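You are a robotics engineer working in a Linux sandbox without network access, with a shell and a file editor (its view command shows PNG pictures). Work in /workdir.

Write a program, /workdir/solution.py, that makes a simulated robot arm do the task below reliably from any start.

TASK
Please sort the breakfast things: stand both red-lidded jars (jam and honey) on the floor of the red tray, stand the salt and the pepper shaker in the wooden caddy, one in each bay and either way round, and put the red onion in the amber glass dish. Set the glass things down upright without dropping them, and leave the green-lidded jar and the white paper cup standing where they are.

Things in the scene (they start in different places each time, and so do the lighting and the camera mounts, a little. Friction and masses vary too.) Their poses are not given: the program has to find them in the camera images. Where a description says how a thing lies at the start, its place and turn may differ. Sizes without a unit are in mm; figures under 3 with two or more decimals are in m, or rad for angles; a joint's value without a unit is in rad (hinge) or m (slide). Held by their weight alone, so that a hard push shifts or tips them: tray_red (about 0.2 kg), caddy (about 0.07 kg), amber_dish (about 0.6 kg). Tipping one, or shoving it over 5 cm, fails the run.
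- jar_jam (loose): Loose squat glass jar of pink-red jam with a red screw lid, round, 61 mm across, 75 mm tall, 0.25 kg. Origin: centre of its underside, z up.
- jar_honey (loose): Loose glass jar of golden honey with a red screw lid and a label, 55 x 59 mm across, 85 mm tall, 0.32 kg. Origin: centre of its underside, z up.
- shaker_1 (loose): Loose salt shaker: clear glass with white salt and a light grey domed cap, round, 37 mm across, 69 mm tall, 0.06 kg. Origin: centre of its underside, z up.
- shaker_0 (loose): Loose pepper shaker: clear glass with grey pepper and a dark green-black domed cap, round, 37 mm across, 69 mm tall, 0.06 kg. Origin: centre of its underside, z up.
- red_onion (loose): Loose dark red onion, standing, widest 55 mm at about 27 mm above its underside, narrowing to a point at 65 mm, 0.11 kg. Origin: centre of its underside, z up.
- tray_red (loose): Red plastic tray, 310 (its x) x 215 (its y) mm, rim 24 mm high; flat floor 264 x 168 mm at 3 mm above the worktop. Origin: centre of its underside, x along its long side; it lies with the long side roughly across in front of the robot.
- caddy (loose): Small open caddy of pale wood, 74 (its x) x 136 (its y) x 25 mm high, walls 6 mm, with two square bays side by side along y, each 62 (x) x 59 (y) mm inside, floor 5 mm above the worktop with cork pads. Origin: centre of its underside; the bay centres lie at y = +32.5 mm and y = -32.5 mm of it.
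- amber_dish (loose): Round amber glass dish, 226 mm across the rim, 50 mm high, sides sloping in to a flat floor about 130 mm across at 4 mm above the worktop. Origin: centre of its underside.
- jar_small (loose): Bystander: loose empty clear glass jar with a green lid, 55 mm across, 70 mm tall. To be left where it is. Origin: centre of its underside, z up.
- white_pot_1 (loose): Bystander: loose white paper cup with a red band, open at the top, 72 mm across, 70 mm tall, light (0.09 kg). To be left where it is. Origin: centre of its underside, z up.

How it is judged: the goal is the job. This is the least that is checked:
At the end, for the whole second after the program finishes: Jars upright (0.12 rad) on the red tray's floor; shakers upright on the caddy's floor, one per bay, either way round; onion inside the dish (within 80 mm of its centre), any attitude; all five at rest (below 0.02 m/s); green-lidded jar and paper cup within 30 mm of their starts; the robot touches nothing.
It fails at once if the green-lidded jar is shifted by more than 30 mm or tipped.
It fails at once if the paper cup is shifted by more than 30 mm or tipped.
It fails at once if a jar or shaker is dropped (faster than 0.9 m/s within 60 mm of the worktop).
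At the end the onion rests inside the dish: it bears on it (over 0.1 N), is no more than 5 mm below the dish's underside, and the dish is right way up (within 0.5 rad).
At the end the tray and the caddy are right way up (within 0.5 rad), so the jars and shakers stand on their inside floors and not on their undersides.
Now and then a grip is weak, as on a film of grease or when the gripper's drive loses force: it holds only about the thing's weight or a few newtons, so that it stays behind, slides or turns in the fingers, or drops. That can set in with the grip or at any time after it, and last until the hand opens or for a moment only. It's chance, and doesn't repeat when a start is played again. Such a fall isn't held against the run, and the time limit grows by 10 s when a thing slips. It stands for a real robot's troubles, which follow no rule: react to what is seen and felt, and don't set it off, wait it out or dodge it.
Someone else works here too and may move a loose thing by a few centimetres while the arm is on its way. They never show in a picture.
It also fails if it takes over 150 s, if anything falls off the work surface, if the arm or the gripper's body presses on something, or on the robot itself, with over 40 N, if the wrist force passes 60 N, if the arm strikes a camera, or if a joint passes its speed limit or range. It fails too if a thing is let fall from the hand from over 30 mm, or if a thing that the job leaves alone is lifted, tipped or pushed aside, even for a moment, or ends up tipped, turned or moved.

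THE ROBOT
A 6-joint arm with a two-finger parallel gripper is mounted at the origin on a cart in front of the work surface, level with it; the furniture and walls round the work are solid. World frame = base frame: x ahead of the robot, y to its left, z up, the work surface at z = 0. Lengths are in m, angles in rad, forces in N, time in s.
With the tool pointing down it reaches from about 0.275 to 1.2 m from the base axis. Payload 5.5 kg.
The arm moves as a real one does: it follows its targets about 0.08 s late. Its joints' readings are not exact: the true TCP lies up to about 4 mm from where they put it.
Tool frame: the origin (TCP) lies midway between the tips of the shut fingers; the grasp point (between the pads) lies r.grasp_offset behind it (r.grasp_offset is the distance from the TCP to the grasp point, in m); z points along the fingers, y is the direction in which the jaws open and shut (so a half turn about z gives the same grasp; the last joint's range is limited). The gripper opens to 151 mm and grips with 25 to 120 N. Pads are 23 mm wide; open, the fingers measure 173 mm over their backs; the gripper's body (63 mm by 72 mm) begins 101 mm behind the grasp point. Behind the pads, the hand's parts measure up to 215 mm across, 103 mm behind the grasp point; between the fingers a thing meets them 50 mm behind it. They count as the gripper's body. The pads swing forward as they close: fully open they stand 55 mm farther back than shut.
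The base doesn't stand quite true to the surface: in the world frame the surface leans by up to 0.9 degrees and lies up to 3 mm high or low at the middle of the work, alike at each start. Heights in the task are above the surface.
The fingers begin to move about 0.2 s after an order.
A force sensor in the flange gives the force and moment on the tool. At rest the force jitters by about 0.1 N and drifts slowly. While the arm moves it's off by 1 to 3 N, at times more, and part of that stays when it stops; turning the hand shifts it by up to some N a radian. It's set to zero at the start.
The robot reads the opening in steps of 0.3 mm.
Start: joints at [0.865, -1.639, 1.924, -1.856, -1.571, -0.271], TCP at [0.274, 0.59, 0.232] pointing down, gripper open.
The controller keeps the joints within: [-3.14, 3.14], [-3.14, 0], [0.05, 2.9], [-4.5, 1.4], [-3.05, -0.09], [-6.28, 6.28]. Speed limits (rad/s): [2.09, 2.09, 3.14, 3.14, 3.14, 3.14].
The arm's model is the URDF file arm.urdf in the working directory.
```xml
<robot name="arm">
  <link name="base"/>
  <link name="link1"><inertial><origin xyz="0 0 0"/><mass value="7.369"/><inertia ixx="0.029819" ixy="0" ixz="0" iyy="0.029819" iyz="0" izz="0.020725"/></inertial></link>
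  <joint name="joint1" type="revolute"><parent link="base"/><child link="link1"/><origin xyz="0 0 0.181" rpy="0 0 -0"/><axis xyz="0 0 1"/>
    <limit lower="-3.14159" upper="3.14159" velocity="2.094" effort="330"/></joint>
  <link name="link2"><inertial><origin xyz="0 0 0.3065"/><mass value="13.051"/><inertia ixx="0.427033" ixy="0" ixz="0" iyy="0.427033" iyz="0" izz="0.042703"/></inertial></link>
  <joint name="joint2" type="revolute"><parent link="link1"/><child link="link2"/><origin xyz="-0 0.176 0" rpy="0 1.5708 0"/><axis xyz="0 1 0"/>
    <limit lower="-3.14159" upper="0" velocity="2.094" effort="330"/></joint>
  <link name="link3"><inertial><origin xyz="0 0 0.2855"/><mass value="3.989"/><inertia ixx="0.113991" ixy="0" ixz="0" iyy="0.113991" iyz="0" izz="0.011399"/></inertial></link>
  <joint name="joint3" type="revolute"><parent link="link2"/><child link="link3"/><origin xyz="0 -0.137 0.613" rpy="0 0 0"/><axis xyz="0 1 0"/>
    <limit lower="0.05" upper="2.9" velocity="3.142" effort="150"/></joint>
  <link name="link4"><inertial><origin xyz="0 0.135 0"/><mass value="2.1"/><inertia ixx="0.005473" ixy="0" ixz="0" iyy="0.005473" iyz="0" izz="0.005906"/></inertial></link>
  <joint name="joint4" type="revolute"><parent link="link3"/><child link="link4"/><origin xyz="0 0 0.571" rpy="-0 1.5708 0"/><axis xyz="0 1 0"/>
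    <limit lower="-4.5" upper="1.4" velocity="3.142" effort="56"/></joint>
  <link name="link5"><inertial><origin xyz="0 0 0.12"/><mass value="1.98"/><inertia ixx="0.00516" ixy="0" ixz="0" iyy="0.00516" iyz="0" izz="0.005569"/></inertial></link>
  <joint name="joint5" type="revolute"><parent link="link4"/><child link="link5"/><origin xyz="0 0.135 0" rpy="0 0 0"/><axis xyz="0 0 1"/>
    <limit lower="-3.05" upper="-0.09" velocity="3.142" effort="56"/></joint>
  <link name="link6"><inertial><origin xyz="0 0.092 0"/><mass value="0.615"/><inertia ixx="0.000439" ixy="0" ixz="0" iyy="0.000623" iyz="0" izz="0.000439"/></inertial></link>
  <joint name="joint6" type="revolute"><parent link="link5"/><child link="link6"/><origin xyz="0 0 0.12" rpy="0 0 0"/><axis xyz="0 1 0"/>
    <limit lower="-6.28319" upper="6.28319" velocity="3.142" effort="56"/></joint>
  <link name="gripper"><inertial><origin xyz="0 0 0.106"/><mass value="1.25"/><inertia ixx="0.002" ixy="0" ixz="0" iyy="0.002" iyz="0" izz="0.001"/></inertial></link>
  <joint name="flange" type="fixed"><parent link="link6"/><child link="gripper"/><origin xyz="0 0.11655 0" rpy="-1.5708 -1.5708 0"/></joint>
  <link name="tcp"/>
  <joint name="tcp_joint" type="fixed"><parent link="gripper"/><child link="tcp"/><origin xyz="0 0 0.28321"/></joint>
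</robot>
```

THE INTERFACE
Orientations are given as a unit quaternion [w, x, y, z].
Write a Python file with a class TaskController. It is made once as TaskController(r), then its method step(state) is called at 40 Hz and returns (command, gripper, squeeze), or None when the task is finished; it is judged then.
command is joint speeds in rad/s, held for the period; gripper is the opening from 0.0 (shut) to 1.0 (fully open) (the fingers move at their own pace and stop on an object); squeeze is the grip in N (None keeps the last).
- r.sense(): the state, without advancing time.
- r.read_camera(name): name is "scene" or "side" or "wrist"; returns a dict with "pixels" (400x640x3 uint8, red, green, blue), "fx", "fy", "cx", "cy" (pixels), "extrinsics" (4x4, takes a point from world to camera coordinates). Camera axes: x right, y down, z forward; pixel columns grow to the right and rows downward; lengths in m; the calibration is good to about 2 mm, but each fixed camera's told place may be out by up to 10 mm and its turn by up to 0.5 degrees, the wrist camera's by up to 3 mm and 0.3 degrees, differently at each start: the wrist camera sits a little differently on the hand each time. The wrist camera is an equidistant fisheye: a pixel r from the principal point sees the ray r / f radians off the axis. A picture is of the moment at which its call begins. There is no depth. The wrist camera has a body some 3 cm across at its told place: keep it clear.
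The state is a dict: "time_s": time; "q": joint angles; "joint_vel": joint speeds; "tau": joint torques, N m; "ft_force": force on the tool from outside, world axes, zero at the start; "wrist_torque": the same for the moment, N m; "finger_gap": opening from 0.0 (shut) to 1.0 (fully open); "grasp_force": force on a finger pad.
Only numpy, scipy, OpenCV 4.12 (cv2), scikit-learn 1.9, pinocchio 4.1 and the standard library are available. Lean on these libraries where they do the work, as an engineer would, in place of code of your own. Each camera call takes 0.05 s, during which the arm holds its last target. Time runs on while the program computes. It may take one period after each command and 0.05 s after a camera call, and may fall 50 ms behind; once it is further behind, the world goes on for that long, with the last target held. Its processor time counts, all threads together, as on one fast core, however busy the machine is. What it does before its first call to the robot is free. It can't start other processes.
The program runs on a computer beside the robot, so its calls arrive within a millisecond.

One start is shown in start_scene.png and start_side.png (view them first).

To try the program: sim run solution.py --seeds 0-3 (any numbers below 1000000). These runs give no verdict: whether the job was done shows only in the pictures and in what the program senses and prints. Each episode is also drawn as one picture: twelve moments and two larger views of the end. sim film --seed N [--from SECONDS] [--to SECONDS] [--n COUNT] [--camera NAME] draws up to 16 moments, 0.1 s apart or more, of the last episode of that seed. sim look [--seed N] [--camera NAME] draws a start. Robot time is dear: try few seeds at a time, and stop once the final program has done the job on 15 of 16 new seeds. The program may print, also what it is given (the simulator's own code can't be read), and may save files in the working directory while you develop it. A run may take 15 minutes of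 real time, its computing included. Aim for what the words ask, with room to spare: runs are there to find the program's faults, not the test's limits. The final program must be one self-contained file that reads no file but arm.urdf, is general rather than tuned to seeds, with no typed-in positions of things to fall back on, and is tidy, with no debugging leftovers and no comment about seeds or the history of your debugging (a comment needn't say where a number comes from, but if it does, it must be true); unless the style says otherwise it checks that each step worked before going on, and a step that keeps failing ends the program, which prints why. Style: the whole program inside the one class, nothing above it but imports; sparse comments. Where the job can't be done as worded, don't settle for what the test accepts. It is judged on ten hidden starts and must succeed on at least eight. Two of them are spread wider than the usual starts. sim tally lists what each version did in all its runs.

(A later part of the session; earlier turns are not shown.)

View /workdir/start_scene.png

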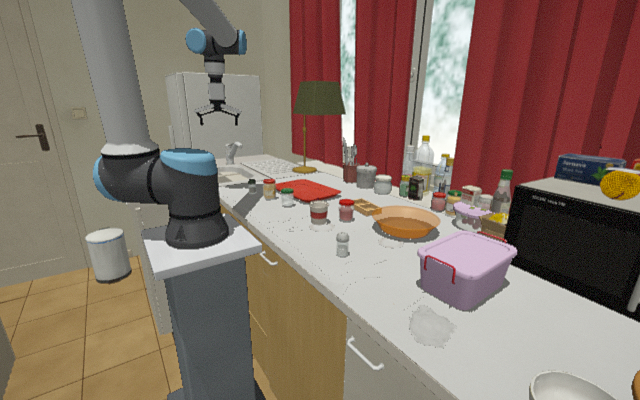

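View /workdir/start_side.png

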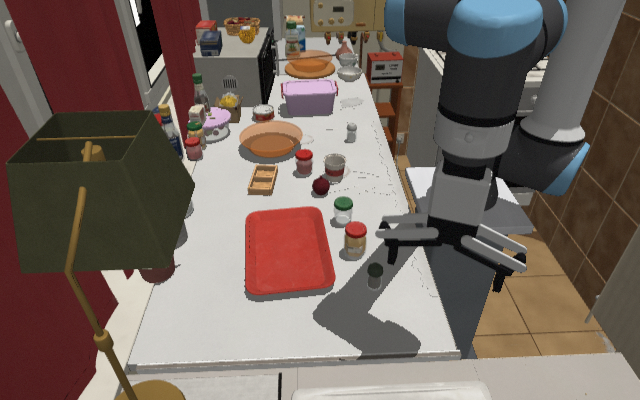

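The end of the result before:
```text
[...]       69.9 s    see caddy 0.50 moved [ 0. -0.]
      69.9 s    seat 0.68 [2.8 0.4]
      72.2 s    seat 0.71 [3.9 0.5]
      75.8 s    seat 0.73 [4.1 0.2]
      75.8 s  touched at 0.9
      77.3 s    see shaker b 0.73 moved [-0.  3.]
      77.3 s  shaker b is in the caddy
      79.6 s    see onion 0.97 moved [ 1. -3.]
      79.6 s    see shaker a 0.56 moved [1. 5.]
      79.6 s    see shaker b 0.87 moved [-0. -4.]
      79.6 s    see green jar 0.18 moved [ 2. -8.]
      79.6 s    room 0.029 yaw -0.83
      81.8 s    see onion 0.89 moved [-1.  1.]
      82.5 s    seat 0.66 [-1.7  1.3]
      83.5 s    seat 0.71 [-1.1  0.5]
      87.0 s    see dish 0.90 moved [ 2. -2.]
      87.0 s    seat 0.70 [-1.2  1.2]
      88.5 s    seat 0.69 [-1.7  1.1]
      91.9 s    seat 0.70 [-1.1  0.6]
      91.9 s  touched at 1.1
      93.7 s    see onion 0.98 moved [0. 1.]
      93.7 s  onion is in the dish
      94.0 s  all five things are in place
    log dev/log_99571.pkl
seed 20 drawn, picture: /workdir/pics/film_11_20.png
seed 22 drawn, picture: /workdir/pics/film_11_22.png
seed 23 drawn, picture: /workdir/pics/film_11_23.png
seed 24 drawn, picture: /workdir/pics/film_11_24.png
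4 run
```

```bash
cd /workdir; cat > dev/ends.py <<'E'
import sys,cv2,numpy as np
im=[cv2.resize(cv2.imread(f)[675:],(960,360),interpolation=3) for f in sys.argv[1:]]
if len(im)%2:im.append(im[0]*0)
cv2.imwrite('dev/e.png',np.vstack([np.hstack(im[i:i+2]) for i in range(0,len(im),2)]))
E
python3 dev/ends.py pics/film_11_2*.png
cat > dev/trace.py <<'E'
import sys,pickle,numpy as np
S,tr,said=pickle.load(open(sys.argv[1],'rb'));a,b=float(sys.argv[2]),float(sys.argv[3])
for t in [t for t in tr if a<=t['time_s']<=b][::int(sys.argv[4])]: print(f"{t['time_s']:.2f} z{t['pose'][2]*1000:.1f} gap{t['finger_gap']*151:.1f} gf{t['grasp_force']:.1f}",t['ft_force'].round(1))
E
python3 dev/trace.py dev/log_99700.pkl 32 34 4; echo; python3 dev/trace.py dev/log_99700.pkl 38 40 6;echo; python3 dev/trace.py dev/log_965.pkl 56.9 59 4; echo; python3 dev/trace.py dev/log_1502.pkl 59.4 68.6 10;echo; python3 dev/trace.py dev/log_1502.pkl 81 83 8
```

View /workdir/dev/e.png

```text
32.02 z34.7 gap91.0 gf0.0 [ 3.6 -1.   0.1]
32.12 z34.7 gap76.6 gf0.0 [ 3.8 -1.2 -0. ]
32.22 z34.7 gap60.7 gf0.6 [3.5 1.7 1.8]
32.32 z34.7 gap57.0 gf30.5 [ 3.4 -1.4  6.8]
32.42 z34.7 gap57.0 gf31.3 [ 4.1 -0.8  3.2]
32.57 z34.8 gap57.9 gf13.5 [ 4.2 -1.   0.5]
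32.67 z36.1 gap57.9 gf13.1 [ 3.5 -0.4 -0.7]
32.77 z39.9 gap57.3 gf6.1 [ 3.5 -0.2 -0.8]
32.87 z44.7 gap57.0 gf9.4 [ 3.4 -1.1 -1.4]
32.97 z47.8 gap56.7 gf13.1 [ 2.9 -1.7 -2.4]
33.07 z48.7 gap56.4 gf12.9 [ 2.5 -1.8  2.8]
33.17 z48.7 gap55.8 gf13.2 [ 3.1 -0.8  3.1]
33.27 z48.7 gap55.8 gf13.2 [ 4.  -0.1  2.6]
33.37 z48.7 gap55.8 gf13.2 [ 4.2 -0.3  2.3]
33.52 z47.8 gap55.8 gf13.5 [ 3.1 -0.8  4. ]
33.62 z49.4 gap55.8 gf13.1 [ 3.6 -0.6  2. ]
33.72 z49.4 gap55.8 gf13.0 [ 3.7 -0.6  2.3]
33.82 z49.4 gap62.2 gf0.0 [ 3.7 -1.4  0. ]
33.92 z49.4 gap77.8 gf0.0 [ 3.8 -1.4 -0.1]

38.02 z34.7 gap72.6 gf0.0 [ 3.7 -0.9  0. ]
38.17 z34.7 gap56.1 gf31.6 [ 3.1 -0.9  3.9]
38.32 z34.7 gap56.1 gf31.7 [ 3.1 -1.1  4.7]
38.52 z35.6 gap56.1 gf31.4 [ 4.3 -0.4  1.2]
38.67 z41.0 gap56.1 gf32.2 [ 3.8 -0.8 -4. ]
38.82 z47.2 gap56.1 gf32.2 [ 3.1 -0.5 -3.6]
38.97 z48.7 gap56.1 gf32.2 [ 3.7 -0.8 -3.3]
39.12 z48.7 gap56.1 gf32.2 [ 3.1 -1.4 -3.6]
39.27 z48.7 gap56.1 gf32.2 [ 3.  -1.8 -3.6]
39.47 z51.5 gap56.1 gf32.2 [ 3.4 -1.2 -3.8]
39.62 z64.0 gap56.1 gf32.2 [ 3.  -0.9 -4.2]
39.77 z78.8 gap56.1 gf32.2 [ 3.2 -0.3 -2.4]
39.92 z84.5 gap56.1 gf32.2 [ 3.8 -0.4 -2.8]

56.90 z31.3 gap56.7 gf0.0 [-6.5 -2.8  0.8]
57.00 z31.3 gap40.8 gf0.0 [-5.1 -2.8  1.3]
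57.10 z31.3 gap34.9 gf29.8 [-6.9 -2.1  6.3]
57.20 z31.3 gap34.9 gf30.7 [-6.4 -3.2  2.4]
57.30 z31.3 gap36.8 gf3.6 [-6.3 -2.4  0.2]
57.40 z31.3 gap36.8 gf1.5 [-6.3 -2.8  0.6]
57.50 z31.3 gap36.8 gf1.5 [-6.3 -2.5  0.4]
57.65 z31.4 gap36.8 gf1.5 [-6.5 -2.6  0.4]
57.75 z32.2 gap36.8 gf1.4 [-6.2 -2.7  0.5]
57.85 z35.3 gap36.8 gf1.4 [-5.9 -3.  -0.4]
57.95 z40.2 gap36.8 gf1.1 [-6.2 -2.6 -1. ]
58.05 z43.9 gap36.8 gf1.2 [-6.6 -1.8  0.1]
58.15 z45.2 gap36.2 gf1.2 [-7.4 -2.7  0.6]
58.25 z45.3 gap35.2 gf1.4 [-6.6 -2.1 -0.5]
58.35 z45.3 gap35.2 gf1.5 [-6.  -2.7 -0.2]
58.45 z45.3 gap35.2 gf1.5 [-6.3 -2.4 -0.1]
58.60 z44.8 gap35.2 gf1.5 [-6.1 -2.3 -0. ]
58.70 z43.4 gap35.2 gf1.5 [-6.5 -2.4  0.5]
58.80 z44.6 gap35.5 gf3.1 [-7.1 -2.5  4.1]
58.90 z44.6 gap35.2 gf0.4 [-6.2 -2.4 -0.1]
59.00 z44.6 gap37.7 gf0.0 [-6.7 -2.4 -0.1]

59.40 z33.7 gap44.7 gf0.0 [-0.3 -0.1  0.4]
59.65 z33.7 gap34.9 gf29.9 [-1.   0.5  6.8]
59.95 z36.7 gap34.9 gf30.4 [ 0.2  0.2 -0.8]
60.20 z46.8 gap34.9 gf30.4 [-0.1  0.1 -0.6]
60.45 z47.7 gap34.9 gf30.4 [-0.1 -0.2 -0.3]
60.75 z48.2 gap34.9 gf30.4 [-0.3  0.  -0.4]
61.00 z65.7 gap34.9 gf30.4 [-0.5 -1.2 -2.1]
61.25 z83.2 gap34.9 gf30.4 [ 0.3 -0.2 -0.3]
61.50 z83.7 gap34.9 gf30.4 [-0.2 -0.5 -0.1]
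61.75 z83.8 gap34.0 gf35.2 [-0.2 -0.5 -0.2]
62.00 z83.9 gap34.0 gf34.3 [-0.2 -0.7 -0.7]
62.25 z83.9 gap34.0 gf34.3 [-1.3  0.6 -0.1]
62.50 z84.0 gap34.0 gf34.3 [-0.1 -0.3 -0.6]
62.75 z84.0 gap34.0 gf34.3 [-1.  -0.  -0.3]
63.19 z87.8 gap34.0 gf34.3 [-0.4 -0.  -1. ]
63.44 z90.2 gap34.0 gf34.3 [-0.4 -0.  -0.1]
63.69 z90.3 gap34.0 gf34.3 [-3.3 -0.6 -0.2]
63.94 z90.3 gap34.0 gf34.3 [ 1.8 -0.1 -1.6]
64.19 z90.3 gap34.0 gf34.3 [-0.4 -0.7 -0.2]
64.44 z90.4 gap34.0 gf34.3 [-2.3 -0.4  0.7]
64.69 z90.4 gap34.0 gf34.3 [ 1.  -0.3  0.5]
64.94 z90.4 gap34.0 gf34.3 [-0.4 -0.3 -1.2]
65.24 z87.3 gap34.0 gf34.3 [-0.7 -0.1 -0. ]
65.49 z74.9 gap34.0 gf34.3 [ 0.6  0.2 -0.4]
65.74 z70.3 gap34.0 gf34.3 [ 1.  -0.6 -0.2]
65.99 z66.8 gap34.0 gf34.3 [ 0.1  0.3 -0.2]
66.24 z63.4 gap34.0 gf34.3 [-0.4 -0.  -0.3]
66.49 z59.9 gap34.0 gf34.3 [-0.2 -0.4  0.1]
66.74 z56.5 gap34.0 gf34.3 [-0.7  0.1  0.5]
66.99 z53.0 gap34.0 gf34.3 [0.1 0.4 0.4]
67.24 z51.3 gap34.0 gf34.3 [-0.2 -0.1  0.6]
67.49 z49.8 gap34.0 gf34.3 [0.3 0.2 0.2]
67.74 z48.3 gap34.0 gf34.3 [ 0.9 -0.2  0.1]
67.99 z46.9 gap34.0 gf34.3 [-0.1 -0.   0.1]
68.24 z47.2 gap34.0 gf34.3 [0.2 0.2 0.3]
68.54 z47.2 gap34.0 gf34.3 [ 0.1  0.  -0.5]

81.02 z38.6 gap51.8 gf32.9 [ 0.   1.3 -0.8]
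81.22 z35.9 gap51.8 gf32.9 [-0.1  1.2 -0.7]
81.42 z33.1 gap51.8 gf32.9 [-0.7  1.3 -0.3]
81.62 z30.4 gap51.8 gf32.9 [-0.2  1.9 -0.6]
81.82 z27.6 gap51.8 gf32.9 [-0.3  1.2 -0.9]
82.02 z24.8 gap51.8 gf32.9 [-0.2  1.5 -0.9]
82.22 z23.4 gap51.8 gf32.9 [-0.5  0.9 -1.1]
82.42 z22.2 gap51.8 gf32.9 [-0.2  0.9 -0.9]
82.62 z21.1 gap51.8 gf33.0 [-0.1  1.7  0.5]
82.82 z21.9 gap51.8 gf32.9 [-0.8  1.2 -0.8]
```

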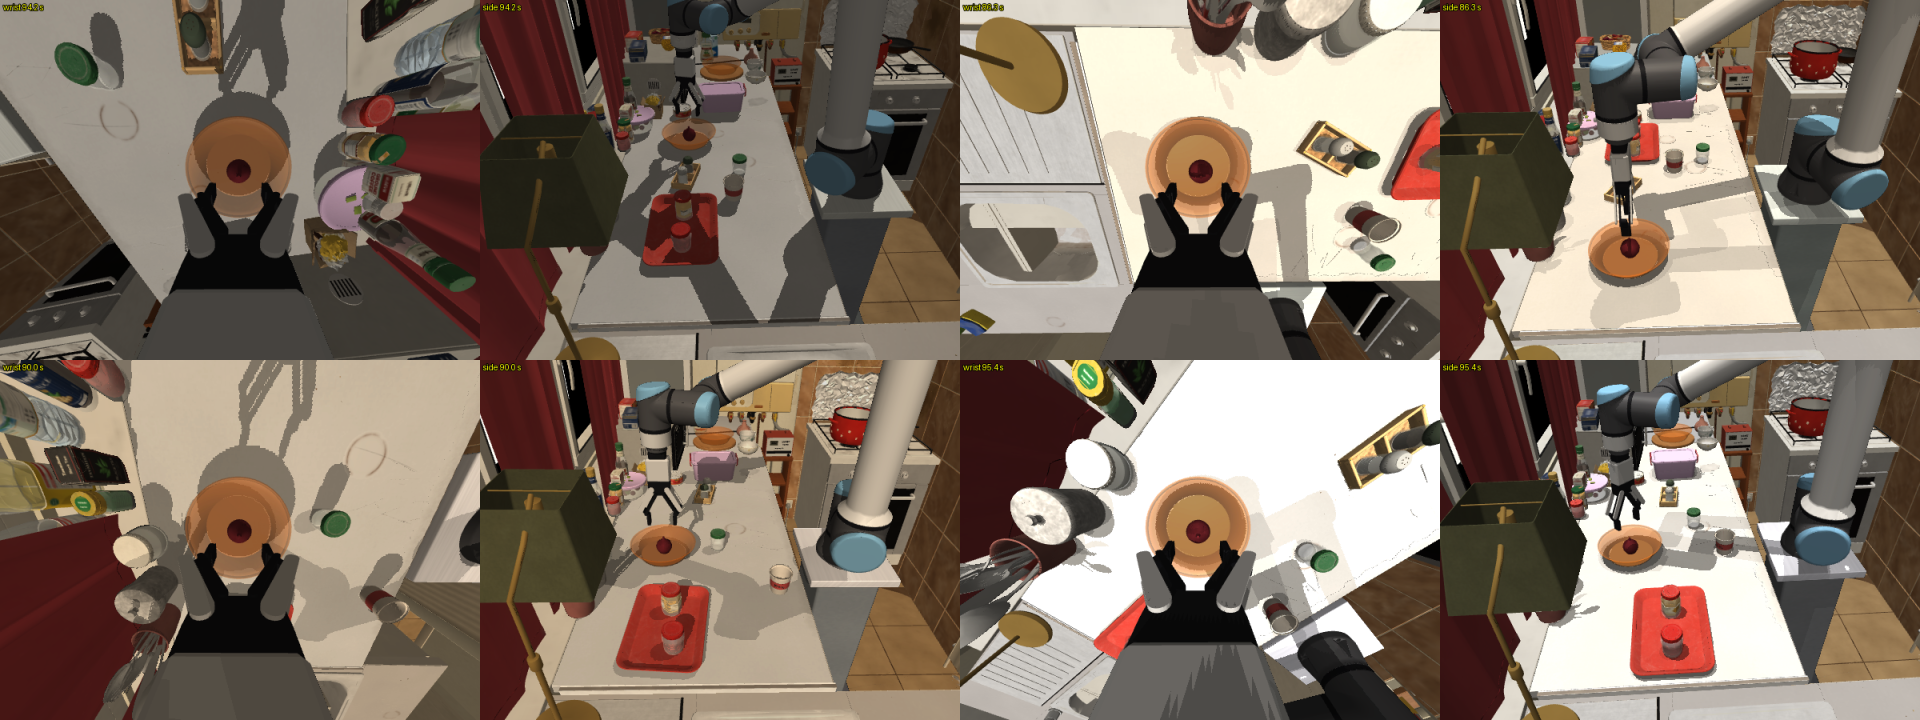

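```bash
cd /workdir; python3 dev/trace.py dev/log_1502.pkl 61.45 61.9 1; cat > dev/holds.py <<'E'
import sys,pickle,numpy as np,itertools
for f in sys.argv[1:]:
    S,tr,said=pickle.load(open(f,'rb'))
    for h,g in itertools.groupby(tr,lambda t:t['held']):
        g=list(g)
        if h:
            gap=np.array([t['finger_gap']*151 for t in g]);gf=np.array([t['grasp_force'] for t in g])
            print(f[8:],h,f"{g[0]['time_s']:.1f}-{g[-1]['time_s']:.1f} gap {gap[0]:.1f} {gap.min()-gap[0]:.1f} {gap.max()-gap[0]:.1f} gf {gf[0]:.1f} {gf.min():.1f} {gf.max():.1f}")
E
python3 dev/holds.py dev/log_*
```

```text
61.45 z83.7 gap34.9 gf30.4 [-0.5 -0.5 -0.5]
61.48 z83.7 gap34.9 gf30.4 [-0.5 -0.2 -0.4]
61.50 z83.7 gap34.9 gf30.4 [-0.2 -0.5 -0.1]
61.52 z83.8 gap34.9 gf30.4 [-0.7 -1.  -0.4]
61.55 z83.8 gap34.9 gf30.4 [-1.2 -1.1 -0.5]
61.58 z83.8 gap34.9 gf30.3 [-1.2 -0.5 -0.3]
61.60 z83.8 gap34.9 gf30.3 [-1.4 -0.5 -0.3]
61.62 z83.8 gap35.2 gf25.7 [-1.7 -0.  -0.9]
61.65 z83.8 gap36.2 gf9.9 [-0.9 -0.2 -0.3]
61.67 z83.8 gap36.5 gf5.0 [-2.1  0.6 -0.3]
61.70 z83.8 gap36.5 gf4.7 [-1.1  0.8  0.1]
61.73 z83.8 gap36.5 gf4.1 [-0.6  0.4 -0.8]
61.75 z83.8 gap34.0 gf35.2 [-0.2 -0.5 -0.2]
61.77 z83.9 gap34.0 gf34.3 [-0.6  0.2  0. ]
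61.80 z83.9 gap34.0 gf34.3 [-0.4 -0.3 -0.6]
61.83 z83.9 gap34.0 gf34.3 [ 0.9  0.5 -0.4]
61.85 z83.9 gap34.0 gf34.3 [ 1.1 -0.6 -1.3]
61.88 z83.9 gap34.0 gf34.3 [ 1.4 -0.2 -0.2]
61.90 z83.9 gap34.0 gf34.3 [ 0.4 -0.3 -0.8]
1502.pkl honey 15.0-24.5 gap 56.1 0.0 0.0 gf 30.5 30.4 33.3
1502.pkl jam 30.7-40.2 gap 54.8 0.0 0.0 gf 31.0 31.0 32.3
1502.pkl shaker a 45.6-54.2 gap 34.9 0.0 0.0 gf 30.1 30.1 30.7
1502.pkl shaker b 59.7-68.4 gap 34.9 -0.9 1.5 gf 29.9 4.1 35.2
1502.pkl onion 74.5-82.9 gap 52.1 -0.3 0.9 gf 29.4 10.8 33.6
965.pkl honey 15.2-23.7 gap 53.0 0.0 0.0 gf 30.3 30.3 32.0
965.pkl jam 29.1-37.1 gap 57.0 0.0 0.0 gf 30.3 30.3 32.7
965.pkl shaker a 44.1-51.7 gap 34.9 0.0 0.0 gf 30.3 30.1 30.8
965.pkl shaker b 57.6-58.8 gap 36.8 -1.5 0.0 gf 1.5 0.9 3.7
965.pkl shaker b 63.5-71.9 gap 34.9 0.0 0.0 gf 29.7 29.7 31.0
965.pkl onion 77.6-86.6 gap 52.4 -0.3 0.0 gf 29.5 29.5 32.1
99571.pkl honey 15.5-23.3 gap 53.0 0.0 0.0 gf 30.5 30.5 32.3
99571.pkl jam 29.5-40.0 gap 57.0 0.0 0.0 gf 30.9 30.9 32.5
99571.pkl shaker a 45.8-56.4 gap 34.9 0.0 0.0 gf 29.8 29.8 30.7
99571.pkl shaker b 63.5-75.8 gap 34.9 0.0 0.0 gf 29.8 29.8 31.1
99571.pkl onion 82.5-91.9 gap 52.4 -0.3 0.0 gf 29.6 29.6 31.9
99700.pkl honey 16.5-26.9 gap 56.7 -0.3 0.0 gf 31.2 31.2 32.6
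99700.pkl jam 32.5-33.5 gap 57.0 -1.2 0.9 gf 31.3 5.1 31.3
99700.pkl jam 38.3-45.4 gap 56.1 0.0 0.0 gf 31.7 31.4 32.5
99700.pkl shaker a 51.1-58.9 gap 34.9 0.0 0.0 gf 29.9 29.9 30.7
99700.pkl shaker b 65.2-75.7 gap 34.9 0.0 0.0 gf 30.4 30.1 31.0
99700.pkl onion 81.8-90.8 gap 52.1 0.0 0.0 gf 29.7 29.7 32.0
```

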